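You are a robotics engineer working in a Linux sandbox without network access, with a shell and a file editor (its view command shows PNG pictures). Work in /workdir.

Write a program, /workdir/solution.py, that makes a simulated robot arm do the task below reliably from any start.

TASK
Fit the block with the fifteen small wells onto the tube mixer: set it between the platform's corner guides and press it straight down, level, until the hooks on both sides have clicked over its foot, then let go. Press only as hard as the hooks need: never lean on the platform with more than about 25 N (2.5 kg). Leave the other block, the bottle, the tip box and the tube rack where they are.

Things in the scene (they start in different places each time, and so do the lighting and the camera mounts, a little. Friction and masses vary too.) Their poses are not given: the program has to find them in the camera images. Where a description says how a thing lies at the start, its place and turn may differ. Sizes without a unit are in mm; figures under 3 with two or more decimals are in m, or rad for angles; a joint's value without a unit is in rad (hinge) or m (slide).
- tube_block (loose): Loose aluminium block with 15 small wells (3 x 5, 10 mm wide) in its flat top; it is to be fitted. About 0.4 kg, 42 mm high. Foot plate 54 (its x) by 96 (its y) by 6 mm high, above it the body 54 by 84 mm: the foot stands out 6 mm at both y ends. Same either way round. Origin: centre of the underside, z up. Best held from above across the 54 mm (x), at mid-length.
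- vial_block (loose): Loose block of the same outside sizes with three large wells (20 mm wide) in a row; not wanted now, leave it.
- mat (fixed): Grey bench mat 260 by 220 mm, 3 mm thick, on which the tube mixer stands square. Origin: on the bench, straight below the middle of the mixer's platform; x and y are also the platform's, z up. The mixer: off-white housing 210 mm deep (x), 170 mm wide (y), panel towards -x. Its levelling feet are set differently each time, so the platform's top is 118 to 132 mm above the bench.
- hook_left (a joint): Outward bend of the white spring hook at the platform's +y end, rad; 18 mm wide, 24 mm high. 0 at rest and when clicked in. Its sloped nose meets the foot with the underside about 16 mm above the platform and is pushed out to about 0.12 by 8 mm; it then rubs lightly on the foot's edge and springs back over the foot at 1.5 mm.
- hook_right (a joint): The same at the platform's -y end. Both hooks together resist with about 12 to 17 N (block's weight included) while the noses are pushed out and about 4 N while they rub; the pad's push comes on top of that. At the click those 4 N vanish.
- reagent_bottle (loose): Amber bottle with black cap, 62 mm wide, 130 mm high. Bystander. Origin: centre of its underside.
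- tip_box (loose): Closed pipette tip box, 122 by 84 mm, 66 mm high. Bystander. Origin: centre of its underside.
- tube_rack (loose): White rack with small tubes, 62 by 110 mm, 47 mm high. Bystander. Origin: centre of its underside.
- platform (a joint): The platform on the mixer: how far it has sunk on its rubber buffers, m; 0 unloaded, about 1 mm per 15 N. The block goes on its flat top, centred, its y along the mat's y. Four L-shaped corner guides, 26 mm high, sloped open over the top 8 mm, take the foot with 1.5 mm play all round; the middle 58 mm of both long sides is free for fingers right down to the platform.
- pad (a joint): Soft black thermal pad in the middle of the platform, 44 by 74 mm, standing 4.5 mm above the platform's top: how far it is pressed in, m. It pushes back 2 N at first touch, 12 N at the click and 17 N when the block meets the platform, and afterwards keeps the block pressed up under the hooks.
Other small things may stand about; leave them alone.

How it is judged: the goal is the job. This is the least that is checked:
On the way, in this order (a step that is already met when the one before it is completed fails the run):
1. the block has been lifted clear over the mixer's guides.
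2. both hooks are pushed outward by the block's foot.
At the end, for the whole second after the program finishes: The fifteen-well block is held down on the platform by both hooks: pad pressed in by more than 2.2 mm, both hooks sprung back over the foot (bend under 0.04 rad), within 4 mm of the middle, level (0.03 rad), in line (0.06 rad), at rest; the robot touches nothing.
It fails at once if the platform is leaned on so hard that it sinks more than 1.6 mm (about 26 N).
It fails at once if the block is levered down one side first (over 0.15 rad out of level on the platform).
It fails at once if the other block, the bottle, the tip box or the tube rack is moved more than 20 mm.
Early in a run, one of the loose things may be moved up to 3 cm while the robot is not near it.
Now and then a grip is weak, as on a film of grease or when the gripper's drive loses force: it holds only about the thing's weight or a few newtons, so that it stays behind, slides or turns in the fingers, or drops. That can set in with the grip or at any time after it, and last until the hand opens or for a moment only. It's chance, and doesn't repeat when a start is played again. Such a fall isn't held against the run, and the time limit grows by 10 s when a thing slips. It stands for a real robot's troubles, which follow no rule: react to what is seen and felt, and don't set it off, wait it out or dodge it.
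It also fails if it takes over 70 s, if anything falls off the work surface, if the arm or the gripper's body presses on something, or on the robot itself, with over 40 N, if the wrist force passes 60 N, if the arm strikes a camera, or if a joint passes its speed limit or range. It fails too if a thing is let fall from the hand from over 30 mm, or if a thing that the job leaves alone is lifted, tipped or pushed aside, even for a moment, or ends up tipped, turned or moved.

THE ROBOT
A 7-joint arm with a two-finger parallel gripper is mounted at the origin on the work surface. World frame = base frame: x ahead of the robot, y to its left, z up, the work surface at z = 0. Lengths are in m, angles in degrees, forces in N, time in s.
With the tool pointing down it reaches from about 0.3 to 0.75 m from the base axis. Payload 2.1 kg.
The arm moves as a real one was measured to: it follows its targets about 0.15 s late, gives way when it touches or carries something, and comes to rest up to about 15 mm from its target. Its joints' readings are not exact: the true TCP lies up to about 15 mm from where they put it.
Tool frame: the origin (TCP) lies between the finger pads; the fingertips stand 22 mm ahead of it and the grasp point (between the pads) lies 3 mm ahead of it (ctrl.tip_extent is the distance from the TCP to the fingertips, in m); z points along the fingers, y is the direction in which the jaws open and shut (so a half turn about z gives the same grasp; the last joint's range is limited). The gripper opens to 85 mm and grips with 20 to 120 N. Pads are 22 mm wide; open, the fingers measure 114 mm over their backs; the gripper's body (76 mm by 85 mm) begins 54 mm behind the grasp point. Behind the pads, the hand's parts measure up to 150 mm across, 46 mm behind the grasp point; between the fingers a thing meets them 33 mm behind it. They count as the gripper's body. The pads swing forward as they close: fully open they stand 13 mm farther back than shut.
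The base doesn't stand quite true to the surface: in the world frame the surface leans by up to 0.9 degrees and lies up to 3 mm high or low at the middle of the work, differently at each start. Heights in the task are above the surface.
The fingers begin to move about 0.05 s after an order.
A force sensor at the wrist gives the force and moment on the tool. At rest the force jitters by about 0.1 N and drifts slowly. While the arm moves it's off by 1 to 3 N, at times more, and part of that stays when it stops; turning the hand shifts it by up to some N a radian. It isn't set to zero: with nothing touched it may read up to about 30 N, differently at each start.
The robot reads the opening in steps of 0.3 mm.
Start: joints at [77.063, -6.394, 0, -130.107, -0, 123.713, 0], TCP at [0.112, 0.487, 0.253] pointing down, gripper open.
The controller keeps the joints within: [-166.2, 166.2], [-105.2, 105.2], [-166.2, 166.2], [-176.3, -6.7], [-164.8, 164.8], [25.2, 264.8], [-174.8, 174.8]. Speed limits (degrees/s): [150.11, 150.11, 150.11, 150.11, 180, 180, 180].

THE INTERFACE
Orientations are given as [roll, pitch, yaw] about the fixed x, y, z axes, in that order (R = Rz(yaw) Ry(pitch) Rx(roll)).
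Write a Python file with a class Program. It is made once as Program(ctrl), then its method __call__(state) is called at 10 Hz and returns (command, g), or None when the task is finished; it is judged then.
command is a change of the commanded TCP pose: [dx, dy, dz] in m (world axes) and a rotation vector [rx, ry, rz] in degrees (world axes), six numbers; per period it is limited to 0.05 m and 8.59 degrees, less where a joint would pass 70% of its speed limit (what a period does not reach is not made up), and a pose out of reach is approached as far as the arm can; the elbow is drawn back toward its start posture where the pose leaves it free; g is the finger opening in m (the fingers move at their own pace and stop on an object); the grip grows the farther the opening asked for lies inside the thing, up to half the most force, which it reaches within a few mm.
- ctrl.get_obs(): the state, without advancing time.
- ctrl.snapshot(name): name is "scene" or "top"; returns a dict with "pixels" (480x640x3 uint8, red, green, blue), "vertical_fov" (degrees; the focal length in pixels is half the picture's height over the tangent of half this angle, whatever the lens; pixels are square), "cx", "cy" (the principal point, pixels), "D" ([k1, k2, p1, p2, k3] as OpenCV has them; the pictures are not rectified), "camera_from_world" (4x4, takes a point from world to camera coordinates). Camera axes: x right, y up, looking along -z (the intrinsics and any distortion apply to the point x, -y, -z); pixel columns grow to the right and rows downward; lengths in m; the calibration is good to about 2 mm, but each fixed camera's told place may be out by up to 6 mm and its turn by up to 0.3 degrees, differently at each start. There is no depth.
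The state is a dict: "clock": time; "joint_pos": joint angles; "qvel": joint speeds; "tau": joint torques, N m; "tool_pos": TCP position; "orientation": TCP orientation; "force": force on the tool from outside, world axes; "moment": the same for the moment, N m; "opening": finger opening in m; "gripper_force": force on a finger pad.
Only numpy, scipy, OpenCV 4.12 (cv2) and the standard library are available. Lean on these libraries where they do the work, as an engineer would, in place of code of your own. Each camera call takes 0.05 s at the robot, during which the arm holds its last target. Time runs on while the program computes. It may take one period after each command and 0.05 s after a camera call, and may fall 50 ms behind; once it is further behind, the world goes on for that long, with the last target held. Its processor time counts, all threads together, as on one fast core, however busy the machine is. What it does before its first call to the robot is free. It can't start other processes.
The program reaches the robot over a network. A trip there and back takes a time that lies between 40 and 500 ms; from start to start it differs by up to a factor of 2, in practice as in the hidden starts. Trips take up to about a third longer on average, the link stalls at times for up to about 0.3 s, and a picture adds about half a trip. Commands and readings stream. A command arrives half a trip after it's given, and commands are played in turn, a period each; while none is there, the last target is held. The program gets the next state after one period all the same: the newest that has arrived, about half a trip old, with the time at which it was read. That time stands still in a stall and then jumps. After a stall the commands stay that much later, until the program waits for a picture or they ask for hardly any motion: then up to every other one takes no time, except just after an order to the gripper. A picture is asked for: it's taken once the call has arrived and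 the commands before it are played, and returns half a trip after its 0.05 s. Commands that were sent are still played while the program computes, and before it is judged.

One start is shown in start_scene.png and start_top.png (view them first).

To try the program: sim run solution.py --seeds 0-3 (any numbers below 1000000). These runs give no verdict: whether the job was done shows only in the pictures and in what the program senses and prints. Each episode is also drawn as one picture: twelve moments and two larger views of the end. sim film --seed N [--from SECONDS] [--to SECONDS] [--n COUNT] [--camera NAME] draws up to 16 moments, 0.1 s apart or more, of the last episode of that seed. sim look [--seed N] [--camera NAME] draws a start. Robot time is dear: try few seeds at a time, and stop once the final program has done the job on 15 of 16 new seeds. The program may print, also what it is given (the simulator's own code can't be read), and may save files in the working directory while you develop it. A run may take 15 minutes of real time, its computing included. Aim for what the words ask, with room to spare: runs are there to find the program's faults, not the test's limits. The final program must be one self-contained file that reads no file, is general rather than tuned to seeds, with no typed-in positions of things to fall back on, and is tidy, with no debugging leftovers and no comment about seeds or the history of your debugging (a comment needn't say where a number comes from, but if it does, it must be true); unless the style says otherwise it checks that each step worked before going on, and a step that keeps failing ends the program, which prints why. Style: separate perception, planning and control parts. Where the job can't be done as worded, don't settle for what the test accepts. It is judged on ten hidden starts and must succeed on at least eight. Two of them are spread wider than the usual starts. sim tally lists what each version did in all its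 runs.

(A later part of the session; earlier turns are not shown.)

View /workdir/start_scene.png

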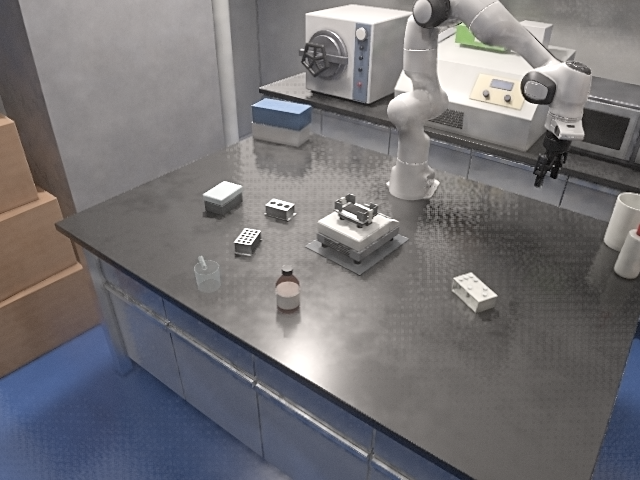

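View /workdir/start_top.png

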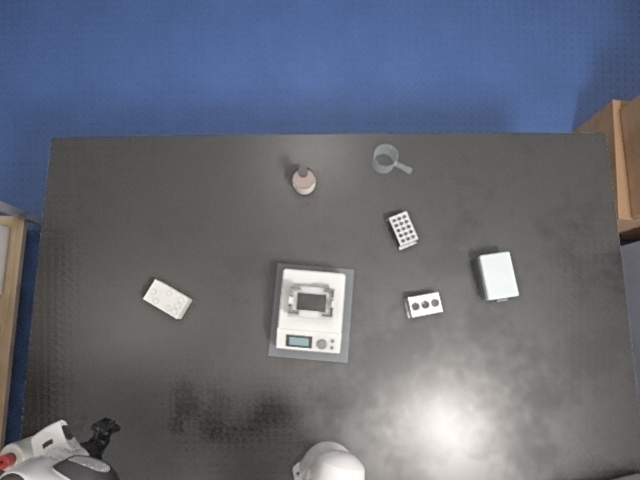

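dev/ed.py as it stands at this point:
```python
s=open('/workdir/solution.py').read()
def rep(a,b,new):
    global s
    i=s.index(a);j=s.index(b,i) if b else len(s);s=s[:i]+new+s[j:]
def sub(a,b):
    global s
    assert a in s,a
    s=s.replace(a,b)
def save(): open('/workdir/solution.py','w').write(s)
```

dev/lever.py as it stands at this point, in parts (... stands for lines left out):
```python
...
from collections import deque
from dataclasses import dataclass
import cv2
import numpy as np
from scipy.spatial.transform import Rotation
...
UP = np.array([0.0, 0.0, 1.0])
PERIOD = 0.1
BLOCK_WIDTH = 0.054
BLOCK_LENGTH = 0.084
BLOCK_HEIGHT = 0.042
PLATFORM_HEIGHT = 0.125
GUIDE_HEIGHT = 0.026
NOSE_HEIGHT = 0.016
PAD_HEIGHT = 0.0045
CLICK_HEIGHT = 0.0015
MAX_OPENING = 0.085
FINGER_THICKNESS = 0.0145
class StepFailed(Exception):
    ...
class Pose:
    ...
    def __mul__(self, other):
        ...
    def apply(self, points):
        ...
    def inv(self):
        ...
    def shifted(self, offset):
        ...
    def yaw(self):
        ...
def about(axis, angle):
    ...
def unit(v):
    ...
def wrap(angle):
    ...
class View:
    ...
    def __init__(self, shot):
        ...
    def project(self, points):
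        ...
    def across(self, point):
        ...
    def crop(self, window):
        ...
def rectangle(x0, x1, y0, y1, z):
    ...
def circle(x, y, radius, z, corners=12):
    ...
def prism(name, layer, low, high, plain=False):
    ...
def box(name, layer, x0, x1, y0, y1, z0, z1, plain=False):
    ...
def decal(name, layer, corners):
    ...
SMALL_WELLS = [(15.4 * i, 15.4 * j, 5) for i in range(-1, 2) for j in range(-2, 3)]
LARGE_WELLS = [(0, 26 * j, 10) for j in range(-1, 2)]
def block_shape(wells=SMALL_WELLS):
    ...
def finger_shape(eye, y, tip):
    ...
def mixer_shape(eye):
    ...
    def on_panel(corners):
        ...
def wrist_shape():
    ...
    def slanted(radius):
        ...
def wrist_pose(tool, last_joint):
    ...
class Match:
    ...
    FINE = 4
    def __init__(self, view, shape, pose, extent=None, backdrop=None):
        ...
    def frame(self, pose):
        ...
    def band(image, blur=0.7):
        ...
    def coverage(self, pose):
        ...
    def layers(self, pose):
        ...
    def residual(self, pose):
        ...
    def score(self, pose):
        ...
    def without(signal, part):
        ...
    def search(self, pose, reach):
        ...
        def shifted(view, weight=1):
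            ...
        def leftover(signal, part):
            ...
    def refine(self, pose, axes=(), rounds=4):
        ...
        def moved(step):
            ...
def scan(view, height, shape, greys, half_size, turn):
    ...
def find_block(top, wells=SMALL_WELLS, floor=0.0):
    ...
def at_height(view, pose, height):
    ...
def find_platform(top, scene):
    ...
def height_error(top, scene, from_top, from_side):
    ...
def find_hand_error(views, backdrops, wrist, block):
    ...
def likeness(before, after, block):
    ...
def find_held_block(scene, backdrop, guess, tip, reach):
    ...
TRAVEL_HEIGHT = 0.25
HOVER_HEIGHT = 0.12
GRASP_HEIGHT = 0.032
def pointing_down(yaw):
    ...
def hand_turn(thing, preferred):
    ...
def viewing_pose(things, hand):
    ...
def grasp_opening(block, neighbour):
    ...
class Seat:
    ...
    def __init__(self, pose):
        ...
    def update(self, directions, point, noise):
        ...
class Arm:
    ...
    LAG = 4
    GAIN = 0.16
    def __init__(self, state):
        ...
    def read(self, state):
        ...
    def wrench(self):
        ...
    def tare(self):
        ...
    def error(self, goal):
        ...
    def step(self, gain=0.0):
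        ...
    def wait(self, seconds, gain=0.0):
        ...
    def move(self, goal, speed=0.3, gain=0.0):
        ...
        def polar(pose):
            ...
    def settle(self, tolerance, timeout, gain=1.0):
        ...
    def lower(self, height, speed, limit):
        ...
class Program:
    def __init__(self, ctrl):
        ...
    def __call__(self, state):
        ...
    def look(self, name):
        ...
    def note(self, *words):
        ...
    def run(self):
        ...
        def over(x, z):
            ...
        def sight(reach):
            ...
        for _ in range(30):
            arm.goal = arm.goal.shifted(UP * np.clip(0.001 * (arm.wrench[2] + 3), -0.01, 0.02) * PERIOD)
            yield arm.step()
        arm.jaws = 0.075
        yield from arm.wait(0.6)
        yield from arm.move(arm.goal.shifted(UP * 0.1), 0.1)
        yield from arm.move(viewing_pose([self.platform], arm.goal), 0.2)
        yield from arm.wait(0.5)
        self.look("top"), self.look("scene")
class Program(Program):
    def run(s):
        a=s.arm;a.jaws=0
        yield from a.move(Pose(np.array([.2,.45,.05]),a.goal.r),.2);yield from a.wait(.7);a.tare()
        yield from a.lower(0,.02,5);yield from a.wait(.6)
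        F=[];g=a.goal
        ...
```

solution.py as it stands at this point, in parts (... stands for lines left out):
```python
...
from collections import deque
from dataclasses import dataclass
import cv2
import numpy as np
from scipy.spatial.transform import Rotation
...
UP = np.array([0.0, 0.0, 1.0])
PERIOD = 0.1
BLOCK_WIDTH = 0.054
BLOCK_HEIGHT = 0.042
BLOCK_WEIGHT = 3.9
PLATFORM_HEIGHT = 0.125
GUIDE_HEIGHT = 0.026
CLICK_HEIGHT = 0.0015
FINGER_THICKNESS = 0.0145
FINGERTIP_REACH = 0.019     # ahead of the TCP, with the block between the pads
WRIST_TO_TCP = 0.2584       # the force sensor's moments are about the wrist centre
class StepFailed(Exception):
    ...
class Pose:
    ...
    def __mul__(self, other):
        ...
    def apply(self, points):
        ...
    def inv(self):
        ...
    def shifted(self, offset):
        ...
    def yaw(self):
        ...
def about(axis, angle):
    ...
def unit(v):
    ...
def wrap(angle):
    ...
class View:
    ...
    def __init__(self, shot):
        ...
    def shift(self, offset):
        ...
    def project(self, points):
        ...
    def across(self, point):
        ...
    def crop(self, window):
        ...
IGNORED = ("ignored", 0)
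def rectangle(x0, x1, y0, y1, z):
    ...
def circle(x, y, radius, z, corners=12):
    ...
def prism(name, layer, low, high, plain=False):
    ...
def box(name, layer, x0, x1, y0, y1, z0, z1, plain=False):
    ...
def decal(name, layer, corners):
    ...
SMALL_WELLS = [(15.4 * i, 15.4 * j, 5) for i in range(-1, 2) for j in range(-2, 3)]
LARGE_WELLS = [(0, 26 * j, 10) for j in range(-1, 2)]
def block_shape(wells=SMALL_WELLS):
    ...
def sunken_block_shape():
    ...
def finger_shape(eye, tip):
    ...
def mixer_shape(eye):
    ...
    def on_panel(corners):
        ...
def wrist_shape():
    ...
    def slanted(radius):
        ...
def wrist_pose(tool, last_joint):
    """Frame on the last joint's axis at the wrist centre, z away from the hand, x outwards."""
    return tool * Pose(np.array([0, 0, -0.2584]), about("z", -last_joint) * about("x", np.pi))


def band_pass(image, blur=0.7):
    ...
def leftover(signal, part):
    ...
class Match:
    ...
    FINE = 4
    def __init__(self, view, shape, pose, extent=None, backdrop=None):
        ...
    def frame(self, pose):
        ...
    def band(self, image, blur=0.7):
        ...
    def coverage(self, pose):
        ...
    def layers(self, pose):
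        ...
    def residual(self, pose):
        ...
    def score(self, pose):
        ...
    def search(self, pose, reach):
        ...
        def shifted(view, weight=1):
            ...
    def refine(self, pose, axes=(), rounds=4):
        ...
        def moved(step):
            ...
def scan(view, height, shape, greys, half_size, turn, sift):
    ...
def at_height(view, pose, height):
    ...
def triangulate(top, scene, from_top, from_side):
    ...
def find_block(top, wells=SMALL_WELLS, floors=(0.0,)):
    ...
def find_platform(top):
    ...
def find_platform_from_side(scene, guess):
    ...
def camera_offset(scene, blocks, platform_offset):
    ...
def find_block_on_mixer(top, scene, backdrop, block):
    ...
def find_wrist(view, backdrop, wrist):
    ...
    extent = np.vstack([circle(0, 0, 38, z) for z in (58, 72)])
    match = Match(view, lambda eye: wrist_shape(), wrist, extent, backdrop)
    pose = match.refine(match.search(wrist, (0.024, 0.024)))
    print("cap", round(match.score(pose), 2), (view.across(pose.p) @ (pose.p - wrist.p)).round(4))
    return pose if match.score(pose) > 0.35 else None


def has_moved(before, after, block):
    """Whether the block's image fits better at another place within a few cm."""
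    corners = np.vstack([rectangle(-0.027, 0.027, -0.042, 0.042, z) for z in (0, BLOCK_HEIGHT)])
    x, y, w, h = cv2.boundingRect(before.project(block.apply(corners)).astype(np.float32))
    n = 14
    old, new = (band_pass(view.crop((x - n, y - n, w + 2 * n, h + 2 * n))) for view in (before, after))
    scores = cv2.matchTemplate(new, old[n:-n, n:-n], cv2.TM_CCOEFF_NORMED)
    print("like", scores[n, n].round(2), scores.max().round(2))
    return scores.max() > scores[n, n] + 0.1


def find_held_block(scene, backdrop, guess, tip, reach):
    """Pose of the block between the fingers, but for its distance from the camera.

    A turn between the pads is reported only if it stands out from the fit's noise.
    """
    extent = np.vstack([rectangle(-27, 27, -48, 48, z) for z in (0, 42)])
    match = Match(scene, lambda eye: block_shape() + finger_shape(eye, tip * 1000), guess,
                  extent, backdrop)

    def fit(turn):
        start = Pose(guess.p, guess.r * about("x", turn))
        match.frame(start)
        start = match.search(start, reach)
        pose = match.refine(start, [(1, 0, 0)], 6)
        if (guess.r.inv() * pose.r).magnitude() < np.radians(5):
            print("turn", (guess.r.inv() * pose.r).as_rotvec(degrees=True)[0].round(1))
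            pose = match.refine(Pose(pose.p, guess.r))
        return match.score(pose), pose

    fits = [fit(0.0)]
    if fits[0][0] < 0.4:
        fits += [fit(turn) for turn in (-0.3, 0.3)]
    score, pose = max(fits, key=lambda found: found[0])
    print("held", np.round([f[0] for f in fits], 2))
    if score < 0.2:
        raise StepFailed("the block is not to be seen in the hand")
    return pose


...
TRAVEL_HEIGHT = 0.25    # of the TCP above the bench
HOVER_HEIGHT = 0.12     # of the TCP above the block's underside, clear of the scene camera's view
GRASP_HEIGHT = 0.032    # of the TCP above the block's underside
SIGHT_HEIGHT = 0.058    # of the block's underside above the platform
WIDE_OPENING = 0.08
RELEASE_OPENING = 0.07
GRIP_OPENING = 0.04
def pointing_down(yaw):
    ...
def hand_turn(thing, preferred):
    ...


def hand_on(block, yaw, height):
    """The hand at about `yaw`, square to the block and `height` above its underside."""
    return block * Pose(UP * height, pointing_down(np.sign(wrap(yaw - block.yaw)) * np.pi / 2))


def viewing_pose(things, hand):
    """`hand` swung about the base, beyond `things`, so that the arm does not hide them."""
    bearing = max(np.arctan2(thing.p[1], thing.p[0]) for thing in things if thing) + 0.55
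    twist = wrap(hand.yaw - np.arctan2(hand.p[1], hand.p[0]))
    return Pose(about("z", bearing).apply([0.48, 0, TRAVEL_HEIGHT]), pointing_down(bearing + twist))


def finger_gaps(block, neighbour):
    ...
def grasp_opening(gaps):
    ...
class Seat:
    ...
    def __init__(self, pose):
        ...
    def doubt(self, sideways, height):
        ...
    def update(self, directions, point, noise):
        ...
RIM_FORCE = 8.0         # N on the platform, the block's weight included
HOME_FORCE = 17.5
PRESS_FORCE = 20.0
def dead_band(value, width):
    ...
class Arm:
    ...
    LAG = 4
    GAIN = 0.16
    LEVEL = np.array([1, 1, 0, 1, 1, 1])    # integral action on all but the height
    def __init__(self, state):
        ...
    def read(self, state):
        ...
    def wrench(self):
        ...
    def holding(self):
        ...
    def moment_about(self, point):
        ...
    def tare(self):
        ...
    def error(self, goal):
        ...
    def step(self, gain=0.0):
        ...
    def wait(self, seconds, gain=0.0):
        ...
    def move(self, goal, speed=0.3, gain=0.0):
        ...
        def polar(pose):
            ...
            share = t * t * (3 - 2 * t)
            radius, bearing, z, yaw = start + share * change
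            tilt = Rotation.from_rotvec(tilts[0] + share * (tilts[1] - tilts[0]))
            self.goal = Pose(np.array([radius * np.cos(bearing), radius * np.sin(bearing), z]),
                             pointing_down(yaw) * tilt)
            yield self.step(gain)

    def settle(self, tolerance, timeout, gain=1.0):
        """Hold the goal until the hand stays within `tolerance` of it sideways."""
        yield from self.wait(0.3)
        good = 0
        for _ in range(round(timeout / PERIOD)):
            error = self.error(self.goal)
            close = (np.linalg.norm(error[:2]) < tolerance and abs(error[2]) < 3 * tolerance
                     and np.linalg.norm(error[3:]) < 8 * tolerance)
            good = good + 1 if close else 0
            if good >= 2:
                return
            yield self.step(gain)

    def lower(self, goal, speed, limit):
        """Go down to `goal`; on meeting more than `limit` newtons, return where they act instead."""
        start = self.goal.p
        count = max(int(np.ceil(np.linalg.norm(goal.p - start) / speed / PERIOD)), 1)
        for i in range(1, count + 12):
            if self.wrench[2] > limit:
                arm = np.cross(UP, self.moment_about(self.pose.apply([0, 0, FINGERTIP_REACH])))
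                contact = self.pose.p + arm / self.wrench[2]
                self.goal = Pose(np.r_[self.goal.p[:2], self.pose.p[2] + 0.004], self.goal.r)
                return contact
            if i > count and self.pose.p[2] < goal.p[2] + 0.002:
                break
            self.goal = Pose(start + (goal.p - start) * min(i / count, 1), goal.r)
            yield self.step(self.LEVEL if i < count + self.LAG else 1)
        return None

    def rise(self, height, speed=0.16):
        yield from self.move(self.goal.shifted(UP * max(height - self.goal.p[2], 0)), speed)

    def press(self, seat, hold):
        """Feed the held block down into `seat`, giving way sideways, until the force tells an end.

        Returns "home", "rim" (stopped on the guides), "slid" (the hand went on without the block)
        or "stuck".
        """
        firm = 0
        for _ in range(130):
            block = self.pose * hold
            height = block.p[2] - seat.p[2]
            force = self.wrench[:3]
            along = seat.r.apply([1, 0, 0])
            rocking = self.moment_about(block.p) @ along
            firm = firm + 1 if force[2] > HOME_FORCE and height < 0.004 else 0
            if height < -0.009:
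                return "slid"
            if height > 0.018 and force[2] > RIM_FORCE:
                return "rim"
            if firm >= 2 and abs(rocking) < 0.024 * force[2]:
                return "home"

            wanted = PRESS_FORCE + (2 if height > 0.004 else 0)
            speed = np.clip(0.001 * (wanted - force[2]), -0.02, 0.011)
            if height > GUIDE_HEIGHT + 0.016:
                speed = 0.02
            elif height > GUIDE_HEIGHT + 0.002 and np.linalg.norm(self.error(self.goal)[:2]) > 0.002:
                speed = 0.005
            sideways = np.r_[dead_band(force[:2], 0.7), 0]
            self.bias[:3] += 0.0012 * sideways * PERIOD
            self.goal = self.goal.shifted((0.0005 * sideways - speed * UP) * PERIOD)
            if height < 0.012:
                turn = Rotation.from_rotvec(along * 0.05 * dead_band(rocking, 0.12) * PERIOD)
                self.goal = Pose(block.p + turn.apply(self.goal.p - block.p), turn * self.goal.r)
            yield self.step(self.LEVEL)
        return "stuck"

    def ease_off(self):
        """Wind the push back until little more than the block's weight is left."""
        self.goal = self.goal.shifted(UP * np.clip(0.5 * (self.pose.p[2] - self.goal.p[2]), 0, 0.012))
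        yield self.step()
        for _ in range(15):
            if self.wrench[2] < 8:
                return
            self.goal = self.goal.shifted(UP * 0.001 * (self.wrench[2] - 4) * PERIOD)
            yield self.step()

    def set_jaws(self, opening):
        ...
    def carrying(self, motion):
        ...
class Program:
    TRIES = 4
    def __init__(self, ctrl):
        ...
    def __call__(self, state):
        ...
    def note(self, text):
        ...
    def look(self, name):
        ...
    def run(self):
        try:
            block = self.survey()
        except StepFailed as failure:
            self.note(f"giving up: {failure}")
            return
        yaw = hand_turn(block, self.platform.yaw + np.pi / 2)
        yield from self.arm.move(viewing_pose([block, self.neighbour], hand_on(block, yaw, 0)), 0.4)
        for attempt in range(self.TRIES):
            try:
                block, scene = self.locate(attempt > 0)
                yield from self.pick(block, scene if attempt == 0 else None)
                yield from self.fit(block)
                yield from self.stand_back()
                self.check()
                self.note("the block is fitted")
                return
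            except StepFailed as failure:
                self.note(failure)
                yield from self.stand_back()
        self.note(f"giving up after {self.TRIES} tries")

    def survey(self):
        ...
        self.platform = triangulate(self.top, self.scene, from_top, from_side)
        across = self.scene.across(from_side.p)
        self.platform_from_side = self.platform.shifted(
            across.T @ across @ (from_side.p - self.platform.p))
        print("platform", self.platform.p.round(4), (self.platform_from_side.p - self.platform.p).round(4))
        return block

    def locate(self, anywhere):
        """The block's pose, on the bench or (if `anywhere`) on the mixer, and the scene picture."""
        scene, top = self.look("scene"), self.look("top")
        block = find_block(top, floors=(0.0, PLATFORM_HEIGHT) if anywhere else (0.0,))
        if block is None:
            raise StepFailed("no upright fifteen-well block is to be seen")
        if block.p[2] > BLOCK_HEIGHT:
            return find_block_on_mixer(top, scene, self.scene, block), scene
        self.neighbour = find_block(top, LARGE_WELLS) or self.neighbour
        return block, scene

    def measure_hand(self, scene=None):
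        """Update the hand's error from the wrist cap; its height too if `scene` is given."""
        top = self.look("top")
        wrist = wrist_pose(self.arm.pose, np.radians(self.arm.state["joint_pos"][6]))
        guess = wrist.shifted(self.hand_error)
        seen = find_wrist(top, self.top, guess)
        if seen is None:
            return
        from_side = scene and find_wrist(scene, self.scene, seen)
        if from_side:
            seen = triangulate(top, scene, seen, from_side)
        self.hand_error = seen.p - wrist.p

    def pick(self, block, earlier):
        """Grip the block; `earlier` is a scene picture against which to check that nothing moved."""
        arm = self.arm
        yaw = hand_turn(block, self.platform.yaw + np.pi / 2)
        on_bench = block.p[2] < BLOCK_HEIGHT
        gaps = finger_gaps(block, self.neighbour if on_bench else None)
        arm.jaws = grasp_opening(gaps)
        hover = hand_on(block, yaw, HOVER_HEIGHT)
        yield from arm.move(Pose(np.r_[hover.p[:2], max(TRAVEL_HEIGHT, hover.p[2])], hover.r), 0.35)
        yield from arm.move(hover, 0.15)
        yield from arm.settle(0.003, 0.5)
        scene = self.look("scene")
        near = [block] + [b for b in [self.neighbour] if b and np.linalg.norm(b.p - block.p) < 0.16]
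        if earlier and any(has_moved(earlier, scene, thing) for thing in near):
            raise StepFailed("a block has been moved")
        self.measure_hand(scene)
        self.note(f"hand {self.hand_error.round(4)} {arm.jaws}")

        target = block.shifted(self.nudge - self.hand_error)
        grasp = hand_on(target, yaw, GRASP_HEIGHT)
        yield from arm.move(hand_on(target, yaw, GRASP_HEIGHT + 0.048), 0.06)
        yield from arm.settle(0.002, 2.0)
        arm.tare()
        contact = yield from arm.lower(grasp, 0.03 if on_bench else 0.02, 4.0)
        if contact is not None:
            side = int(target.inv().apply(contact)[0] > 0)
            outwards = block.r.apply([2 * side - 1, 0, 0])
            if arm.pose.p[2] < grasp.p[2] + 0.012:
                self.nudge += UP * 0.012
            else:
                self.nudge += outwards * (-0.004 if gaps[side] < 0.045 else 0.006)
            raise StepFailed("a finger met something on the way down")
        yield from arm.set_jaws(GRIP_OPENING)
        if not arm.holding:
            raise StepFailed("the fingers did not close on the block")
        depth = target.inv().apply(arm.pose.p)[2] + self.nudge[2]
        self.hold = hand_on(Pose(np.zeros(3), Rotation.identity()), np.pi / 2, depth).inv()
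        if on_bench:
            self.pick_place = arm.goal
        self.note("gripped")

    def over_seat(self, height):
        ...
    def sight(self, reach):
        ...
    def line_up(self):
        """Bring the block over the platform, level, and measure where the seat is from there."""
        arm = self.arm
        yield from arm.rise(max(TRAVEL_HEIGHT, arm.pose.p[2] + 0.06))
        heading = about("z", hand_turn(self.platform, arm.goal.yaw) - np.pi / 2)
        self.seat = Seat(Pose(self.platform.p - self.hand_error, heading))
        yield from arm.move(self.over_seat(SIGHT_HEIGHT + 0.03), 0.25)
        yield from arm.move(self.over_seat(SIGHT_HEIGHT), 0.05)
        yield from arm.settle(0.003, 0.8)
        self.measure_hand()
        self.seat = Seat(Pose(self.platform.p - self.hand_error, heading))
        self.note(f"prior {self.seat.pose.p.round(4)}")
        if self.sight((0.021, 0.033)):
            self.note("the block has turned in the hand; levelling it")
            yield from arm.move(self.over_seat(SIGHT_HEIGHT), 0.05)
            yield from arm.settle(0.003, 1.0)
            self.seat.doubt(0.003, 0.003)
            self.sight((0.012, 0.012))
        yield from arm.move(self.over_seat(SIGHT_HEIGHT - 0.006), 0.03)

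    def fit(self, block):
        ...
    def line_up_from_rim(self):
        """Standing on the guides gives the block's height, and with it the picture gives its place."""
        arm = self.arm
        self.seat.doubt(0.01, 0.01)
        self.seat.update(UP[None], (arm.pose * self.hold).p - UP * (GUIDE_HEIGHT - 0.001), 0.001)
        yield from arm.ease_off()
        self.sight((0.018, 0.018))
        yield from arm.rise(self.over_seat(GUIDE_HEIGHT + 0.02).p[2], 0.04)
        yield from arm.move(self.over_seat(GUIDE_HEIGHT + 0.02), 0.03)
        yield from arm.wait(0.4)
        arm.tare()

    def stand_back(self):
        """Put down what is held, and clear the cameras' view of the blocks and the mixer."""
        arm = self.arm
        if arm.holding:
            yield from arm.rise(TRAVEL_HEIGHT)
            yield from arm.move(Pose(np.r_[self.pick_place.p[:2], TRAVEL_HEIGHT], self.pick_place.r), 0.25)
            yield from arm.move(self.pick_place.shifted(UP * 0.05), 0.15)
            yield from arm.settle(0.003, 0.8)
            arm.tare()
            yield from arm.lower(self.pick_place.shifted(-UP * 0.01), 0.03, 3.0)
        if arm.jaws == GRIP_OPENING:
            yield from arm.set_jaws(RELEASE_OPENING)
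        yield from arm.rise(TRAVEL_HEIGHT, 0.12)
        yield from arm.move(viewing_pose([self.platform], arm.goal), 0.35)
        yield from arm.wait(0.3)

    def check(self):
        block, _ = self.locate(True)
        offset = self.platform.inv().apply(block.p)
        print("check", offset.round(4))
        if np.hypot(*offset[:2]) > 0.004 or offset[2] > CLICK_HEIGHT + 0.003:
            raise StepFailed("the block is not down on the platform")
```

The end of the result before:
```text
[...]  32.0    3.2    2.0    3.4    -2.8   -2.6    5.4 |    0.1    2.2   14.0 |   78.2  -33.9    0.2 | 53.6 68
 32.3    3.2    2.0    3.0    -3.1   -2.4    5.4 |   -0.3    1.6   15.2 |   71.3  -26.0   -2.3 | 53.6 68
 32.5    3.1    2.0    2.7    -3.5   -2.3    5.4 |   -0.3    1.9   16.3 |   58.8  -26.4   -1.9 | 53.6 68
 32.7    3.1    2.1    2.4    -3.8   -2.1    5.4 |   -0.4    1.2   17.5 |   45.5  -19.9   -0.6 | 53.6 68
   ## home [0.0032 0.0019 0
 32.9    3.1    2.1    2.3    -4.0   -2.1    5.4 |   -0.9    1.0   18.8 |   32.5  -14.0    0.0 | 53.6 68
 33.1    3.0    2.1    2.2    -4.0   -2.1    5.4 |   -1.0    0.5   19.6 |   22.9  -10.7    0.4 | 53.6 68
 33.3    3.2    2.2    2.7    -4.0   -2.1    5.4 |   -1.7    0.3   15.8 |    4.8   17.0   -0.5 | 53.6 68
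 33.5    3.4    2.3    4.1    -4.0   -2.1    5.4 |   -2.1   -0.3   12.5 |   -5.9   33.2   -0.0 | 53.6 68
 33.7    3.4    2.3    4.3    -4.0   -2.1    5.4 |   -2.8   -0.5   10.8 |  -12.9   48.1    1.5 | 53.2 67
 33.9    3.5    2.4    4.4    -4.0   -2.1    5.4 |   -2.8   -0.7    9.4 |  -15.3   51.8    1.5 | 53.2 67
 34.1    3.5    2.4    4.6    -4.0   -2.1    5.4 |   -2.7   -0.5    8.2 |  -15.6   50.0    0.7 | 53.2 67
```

```bash
cd /workdir/dev; cat > fing.py <<'E'
import os;os.environ['OPENBLAS_NUM_THREADS']='1'
import sys,time,pickle,glob;sys.path.insert(0,'..')
from solution import *
import io,contextlib
R=[]
for f in sys.argv[1:]:
    L,S,N=pickle.load(open(f,'rb'));B={s[1]:View(s[2]) for s in S[:2]}
    pt=find_platform(B['top']);ps=find_platform_from_side(B['scene'],pt)
    for i,n,d,st in S:
        l=L[i]
        if n!='scene' or not l['seat'] or st['opening']>.06:continue
        mk=lambda a:Pose(a[0],Rotation.from_rotvec(a[1]));hold=mk(l['hold']);seat=mk(l['seat']);v=View(d)
        g=(Arm(st).pose*hold).shifted(ps.p-seat.p)
        ext=np.vstack([rectangle(-27,27,-48,48,z) for z in(0,42)])
        m=Match(v,lambda e:block_shape()+finger_shape(e,13),g,ext,B['scene']);p=m.refine(g)
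        def sh(e,y,t):
            return block_shape()+[(l,[(k,c+[0,y,0]) for k,c in fs]) for l,fs in finger_shape(e,t)]
        def sc(y,t):
            mm=Match(v,lambda e:sh(e,y,t),p,ext,B['scene']);mm.mask=m.mask if mm.window==m.window else None
            return mm
        m.frame(p)
        def cost(y,t):
            mm=sc(y,t);mm.target=m.target;return (mm.residual(p)**2).sum()
        b=min((cost(y,t),y,t) for y in range(-12,13,2) for t in range(0,25,2));print(f,b[1:],hold.p[2])
        u=v.project(p.p+UP*.02);im=cv2.resize(cv2.getRectSubPix(d['pixels'],(45,45),tuple(u)),None,fx=10,fy=10,interpolation=2);im=(255*(im/255)**.6).astype(np.uint8)
        s=np.sign(p.inv().apply(v.eye)[0])
        for z in(0,.013): 
            q=(v.project(p.apply([[s*.027,-.048 if z==0 else -.011,z],[s*.027,.048 if z==0 else .011,z]]))-u+22.5)*10;cv2.line(im,*[tuple(x) for x in q.astype(int)],(255,0,0),1)
        R.append(im);break
R=R[:8];R+=[0*R[0]]*(-len(R)%4)
cv2.imwrite('a.png',np.vstack([np.hstack(R[i:i+4]) for i in range(0,len(R),4)])[...,::-1])
E
python3 fing.py old/*.pkl runs/*.pkl
```

View /workdir/dev/a.png

```text
old/215451766.pkl (-4, 10) 0.0338947655740654
old/215452905.pkl (2, 10) 0.030131348715906323
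runs/215918718.pkl (0, 8) 0.03414021864624169
runs/215918757.pkl (-6, 8) 0.03203966513080497
runs/215918768.pkl (10, 2) 0.03326813535211909
runs/215920579.pkl (0, 10) 0.03339469956848358
```

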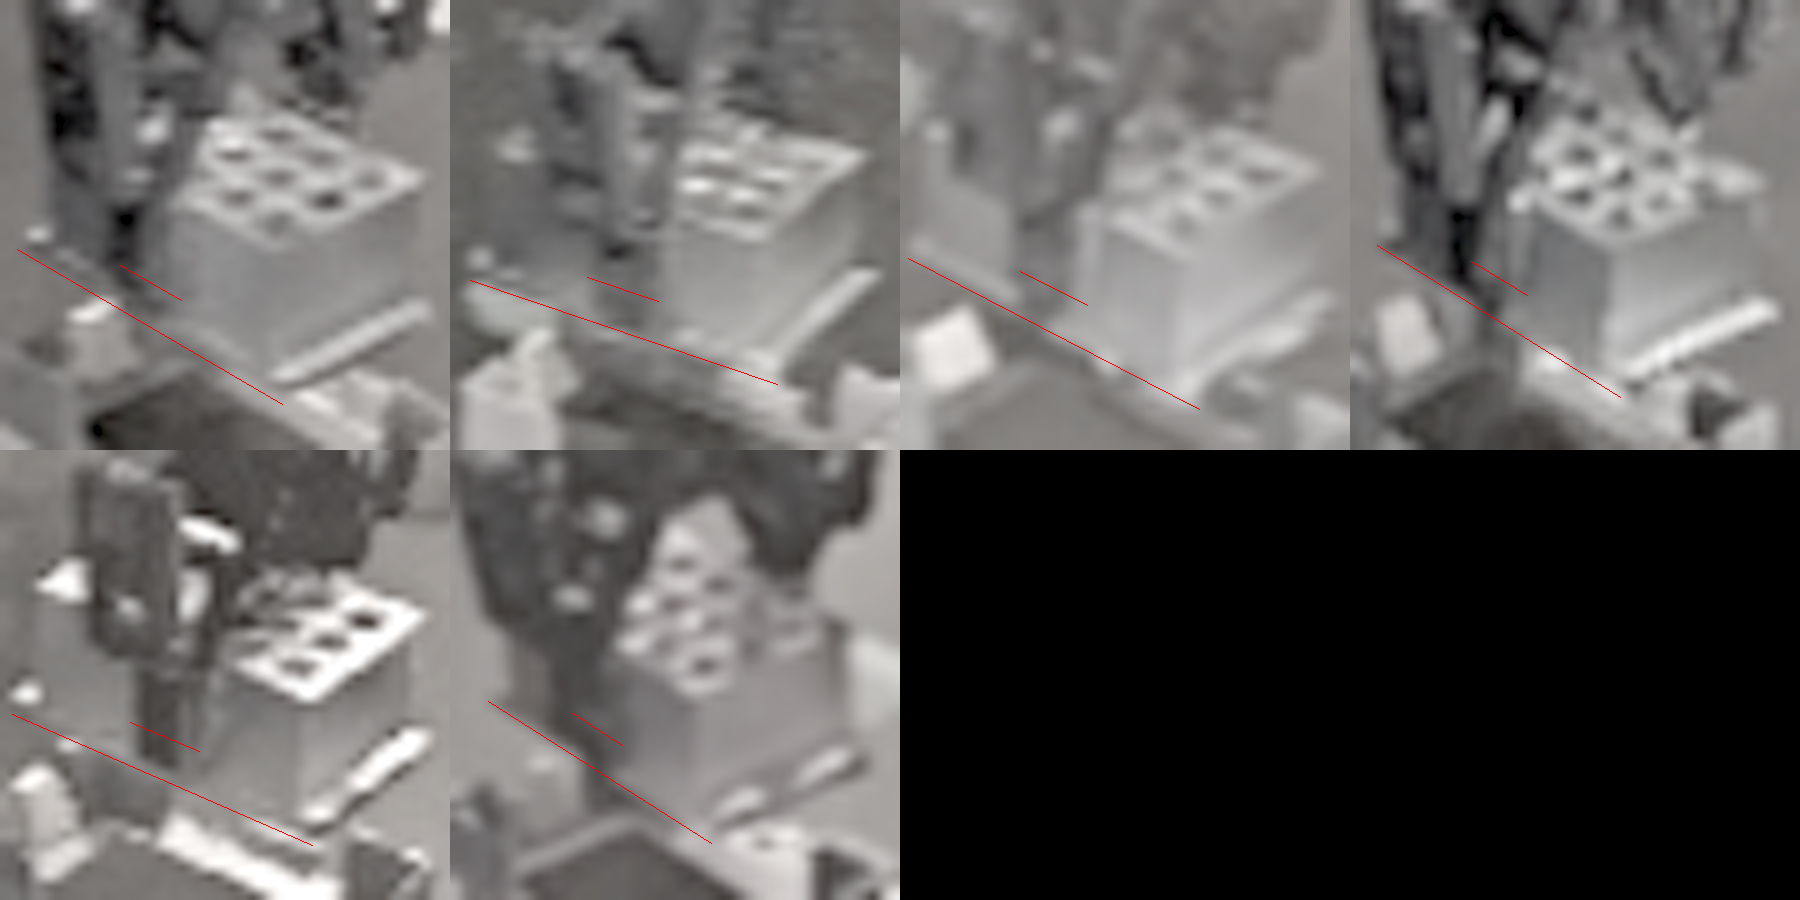

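```bash
cd /workdir/dev; python3 - <<'E'
from ed import *
sub('''    """Frame on the last joint's axis at the wrist centre, z away from the hand, x outwards."""
    return tool * Pose(np.array([0, 0, -0.2584]), about("z", -last_joint) * about("x", np.pi))
''','''    """Frame below the wrist's cap, z away from the hand and x outwards; offset as seen in trials."""
    wrist = tool * Pose(-UP * WRIST_TO_TCP, about("z", -last_joint) * about("x", np.pi))
    return wrist.shifted(wrist.r.apply([0.0055, 0, 0.005]))
''')
rep("def has_moved","def find_held_block",'''def track_block(before, after, block, wells):
    """A standing block's new pose from two scene pictures; None if they leave it in doubt."""
    corners = np.vstack([rectangle(-0.027, 0.027, -0.042, 0.042, z) for z in (0, BLOCK_HEIGHT)])
    x, y, w, h = cv2.boundingRect(before.project(block.apply(corners)).astype(np.float32))
    n = 14
    old, new = (band_pass(view.crop((x - n, y - n, w + 2 * n, h + 2 * n))) for view in (before, after))
    scores = cv2.matchTemplate(new, old[n:-n, n:-n], cv2.TM_CCOEFF_NORMED)
    _, best, _, peak = cv2.minMaxLoc(scores)
    print("like", scores[n, n].round(2), round(best, 2))
    if best < 0.4:
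        return None
    if peak == (n, n):
        return block

    pixel = np.linalg.norm(block.p - after.eye) / after.focal
    shift = (np.array(peak) - n) * pixel @ after.across(block.p)
    guess = at_height(after, block.shifted(shift), block.p[2])
    match = Match(after, lambda eye: block_shape(wells), guess)
    pose = at_height(after, match.refine(guess, [UP], 6), block.p[2])
    print("track", round(match.score(pose), 2), guess.p.round(4), pose.p.round(4), round(np.degrees(wrap(pose.yaw - block.yaw)), 1))
    if (match.score(pose) < 0.45 or np.linalg.norm(pose.p - guess.p) > 0.006
            or abs(wrap(pose.yaw - block.yaw)) > 0.06):
        return None
    return Pose(pose.p, block.r)


''')
rep("    def lower(self","    def press(",'''    def lower(self, height, speed, limit, gate=0.0):
        """Go down to `height`, slowing above `gate` until the hand is in line.

        On meeting more than `limit` newtons it stops and returns the point at which they act.
        """
        for _ in range(100):
            if self.wrench[2] > limit:
                lever = np.cross(UP, self.moment_about(self.pose.apply([0, 0, FINGERTIP_REACH])))
                self.goal = Pose(np.r_[self.goal.p[:2], self.pose.p[2] + 0.004], self.goal.r)
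                return self.pose.p + lever / self.wrench[2]
            if self.pose.p[2] < height + 0.003:
                break
            astray = np.linalg.norm(self.error(self.goal)[:2]) > 0.0025
            pace = 0.008 if astray and 0 < self.pose.p[2] - gate < 0.025 else speed
            self.goal = self.goal.shifted(-UP * np.clip(self.goal.p[2] - height, 0, pace * PERIOD))
            yield self.step(1 if self.goals[0].p[2] < height + 1e-6 else self.LEVEL)
        return None

    def rise(self, height):
        """Go straight up, slowly at first. The bias was wound up for going down, so it is dropped."""
        self.bias[:] = 0
        for stage, speed in ((min(self.pose.p[2] + 0.045, height), 0.06), (height, 0.2)):
            if stage > self.goal.p[2] + 0.002:
                yield from self.move(Pose(np.r_[self.goal.p[:2], stage], self.goal.r), speed)

''')
rep("        firm = 0\n","    def ease_off",'''        along = seat.r.apply([1, 0, 0])
        firm = 0
        for _ in range(150):
            block = self.pose * hold
            height = block.p[2] - seat.p[2]
            force, moment = self.wrench[:3], self.moment_about(block.p)
            firm += force[2] > HOME_FORCE
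            if height < -0.009:
                return "slid"
            if height > 0.018 and force[2] > RIM_FORCE:
                return "rim"
            # Lying flat on the pad at this force, both ends are below the height of the click.
            flat = abs(moment @ along) < (0.012 + 0.0006 * firm) * force[2]
            if firm >= 2 and force[2] > HOME_FORCE and height < 0.0045 and flat:
                return "home"
            if firm > 25:
                break

            lack = PRESS_FORCE - force[2]
            speed = np.clip(lack * (0.0011 if lack > 0 else 0.004), -0.02, 0.012)
            clearance = height - GUIDE_HEIGHT
            if clearance > 0.016 and force[2] < 2:
                speed = 0.02
            elif clearance > 0.002 and np.linalg.norm(self.error(self.goal)[:2]) > 0.002:
                speed = min(speed, 0.005)
            sideways = np.r_[dead_band(force[:2], 0.7), 0]
            self.bias[:3] += 0.0012 * sideways * PERIOD
            self.goal = self.goal.shifted((0.0005 * sideways - speed * UP) * PERIOD)
            yielding = np.array([0.12, 0.12, 0.2]) * [height < 0.007, height < 0.007, 1]
            turn = Rotation.from_rotvec(yielding * dead_band(moment, 0.08) * PERIOD)
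            self.goal = Pose(block.p + turn.apply(self.goal.p - block.p), turn * self.goal.r)
            yield self.step(self.LEVEL)
        return "stuck"

''')
sub("self.goal.shifted(UP * 0.001 * (self.wrench[2] - 4) * PERIOD)","self.goal.shifted(UP * 0.0015 * (self.wrench[2] - 3) * PERIOD)")
rep("        yaw = hand_turn(block, self.platform.yaw + np.pi / 2)\n        yield from self.arm.move(viewing","                yield from self.fit(block)",'''        for attempt in range(self.TRIES):
            try:
                if attempt > 0:
                    block = self.locate()
                block = yield from self.pick(block, attempt == 0)
''')
rep("    def locate(","    def measure_hand",'''    def locate(self):
        """The block's pose, on the bench or on the mixer."""
        top = self.look("top")
        block = find_block(top, floors=(0.0, PLATFORM_HEIGHT))
        if block is None:
            raise StepFailed("no upright fifteen-well block is to be seen")
        if block.p[2] > BLOCK_HEIGHT:
            return find_block_on_mixer(top, self.look("scene"), self.scene, block)
        self.neighbour = find_block(top, LARGE_WELLS) or self.neighbour
        return block

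''')
sub("block, _ = self.locate(True)","block = self.locate()")
rep("    def pick(","        if contact is not None",'''    def follow_moves(self, block, scene):
        """The block's present pose, should either block have been moved since the first pictures."""
        block = track_block(self.scene, scene, block, SMALL_WELLS)
        if block is None:
            raise StepFailed("the block is not where it was")
        if self.neighbour and np.linalg.norm(self.neighbour.p - block.p) < 0.16:
            moved = track_block(self.scene, scene, self.neighbour, LARGE_WELLS)
            self.neighbour = moved or self.neighbour
        return block

    def pick(self, block, first):
        """Grip the block, and return the pose it had."""
        arm = self.arm
        yaw = hand_turn(block, self.platform.yaw + np.pi / 2)
        on_bench = block.p[2] < BLOCK_HEIGHT
        arm.jaws = WIDE_OPENING
        hover = hand_on(block, yaw, HOVER_HEIGHT)
        yield from arm.move(Pose(np.r_[hover.p[:2], max(TRAVEL_HEIGHT, hover.p[2])], hover.r), 0.35)
        yield from arm.move(hover, 0.15)
        yield from arm.wait(0.5)
        scene = self.look("scene")
        self.measure_hand(scene)
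        if first:
            block = self.follow_moves(block, scene)
        gaps = finger_gaps(block, self.neighbour if on_bench else None)
        arm.jaws = grasp_opening(gaps)
        self.note(f"hand {self.hand_error.round(4)} {arm.jaws} {gaps}")

        target = block.shifted(self.nudge - self.hand_error)
        grasp = hand_on(target, yaw, GRASP_HEIGHT)
        arm.tare()
        yield from arm.move(grasp.shifted(UP * 0.075), 0.06)
        yield from arm.wait(0.2)
        contact = yield from arm.lower(grasp.p[2], 0.03 if on_bench else 0.02, 4.5,
                                       gate=grasp.p[2] + BLOCK_HEIGHT - 0.012)
''')
sub('''        self.note("gripped")
''','''        self.note("gripped")
        return block
''')
sub('''        yield from arm.settle(0.003, 0.8)
        self.measure_hand()''','''        yield from arm.wait(0.4)
        self.measure_hand()''')
sub("            yield from arm.settle(0.003, 1.0)\n","            yield from arm.wait(0.8, arm.LEVEL)\n")
sub("            yield from arm.settle(0.003, 0.8)\n","            yield from arm.wait(0.5)\n")
sub("arm.lower(self.pick_place.shifted(-UP * 0.01), 0.03, 3.0)","arm.lower(self.pick_place.p[2] - 0.01, 0.03, 3.0)")
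sub("arm.rise(TRAVEL_HEIGHT, 0.12)","arm.rise(TRAVEL_HEIGHT)")
sub(".p[2], 0.04)\n",".p[2])\n")
rep("    def settle(","    def lower(","")
sub("def viewing_pose(things, hand):","def viewing_pose(platform, hand):")
sub("beyond `things`, so that the arm does not hide them","past the mixer, so that the arm hides nothing")
sub("max(np.arctan2(thing.p[1], thing.p[0]) for thing in things if thing) + 0.55","np.arctan2(platform.p[1], platform.p[0]) + 0.55")
sub("viewing_pose([self.platform], arm.goal)","viewing_pose(self.platform, arm.goal)")
save()
E
python3 - <<'E'
import pickle,glob,sys;sys.path.insert(0,'..')
from solution import *
np.set_printoptions(suppress=True)
class C:
    def snapshot(s,n):return s.d[n]
    def get_obs(s):return st
import io,contextlib
for f in sorted(glob.glob('old/*')+glob.glob('runs/*')):
    L,S,N=pickle.load(open(f,'rb'));print(f);st=L[0]['st']
    c=C();c.d={s[1]:s[2] for s in S[:2]};p=Program(c);p.arm=Arm(st)
    with contextlib.redirect_stdout(io.StringIO()):b=p.survey()
    k=3 if 'old' in f else 4;assert S[k][1]=='scene';c.d={'scene':S[k][2]};v=p.look('scene')
    track_block(p.scene,v,b,SMALL_WELLS);find_block(View([s for s in S[k:] if s[1]=='top'][0][2]));track_block(p.scene,v,p.neighbour,LARGE_WELLS)
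E
mv runs/* old/
```

```text
old/215451766.pkl
like 0.14 0.83
track 0.81 [ 0.649  -0.1543  0.    ] [ 0.6481 -0.1535 -0.    ] -0.0
block 0.86 0.85 [ 0.6503 -0.1523  0.    ] -67.5
like 0.74 0.74
old/215452905.pkl
like -0.11 0.9
track 0.83 [ 0.6455 -0.2093  0.    ] [ 0.6425 -0.2093  0.    ] -0.3
block 0.84 0.88 [ 0.6452 -0.2072 -0.    ] 0.9
like 0.85 0.85
runs/215918718.pkl
like -0.12 0.79
track 0.78 [ 0.4543 -0.2189  0.    ] [ 0.4567 -0.2166  0.    ] 0.4
block 0.87 0.93 [ 0.4567 -0.2171 -0.0001] -12.7
like 1.0 1.0
runs/215918757.pkl
like -0.16 0.86
track 0.62 [ 0.5247 -0.1815  0.    ] [ 0.5249 -0.181   0.    ] 0.5
block 0.79 0.93 [ 0.5245 -0.1813 -0.0002] -90.8
like 0.71 0.71
runs/215918768.pkl
like -0.17 0.89
track 0.86 [ 0.6172 -0.1489  0.    ] [ 0.6184 -0.1475  0.    ] 0.0
block 0.85 0.92 [ 0.6171 -0.1478 -0.    ] 10.3
like 0.69 0.69
runs/215920579.pkl
like 0.41 0.82
track 0.7 [ 0.5927 -0.2098  0.    ] [ 0.5905 -0.21    0.    ] 1.1
block 0.83 0.83 [ 0.5901 -0.2109  0.0002] 65.1
like 0.81 0.81
```

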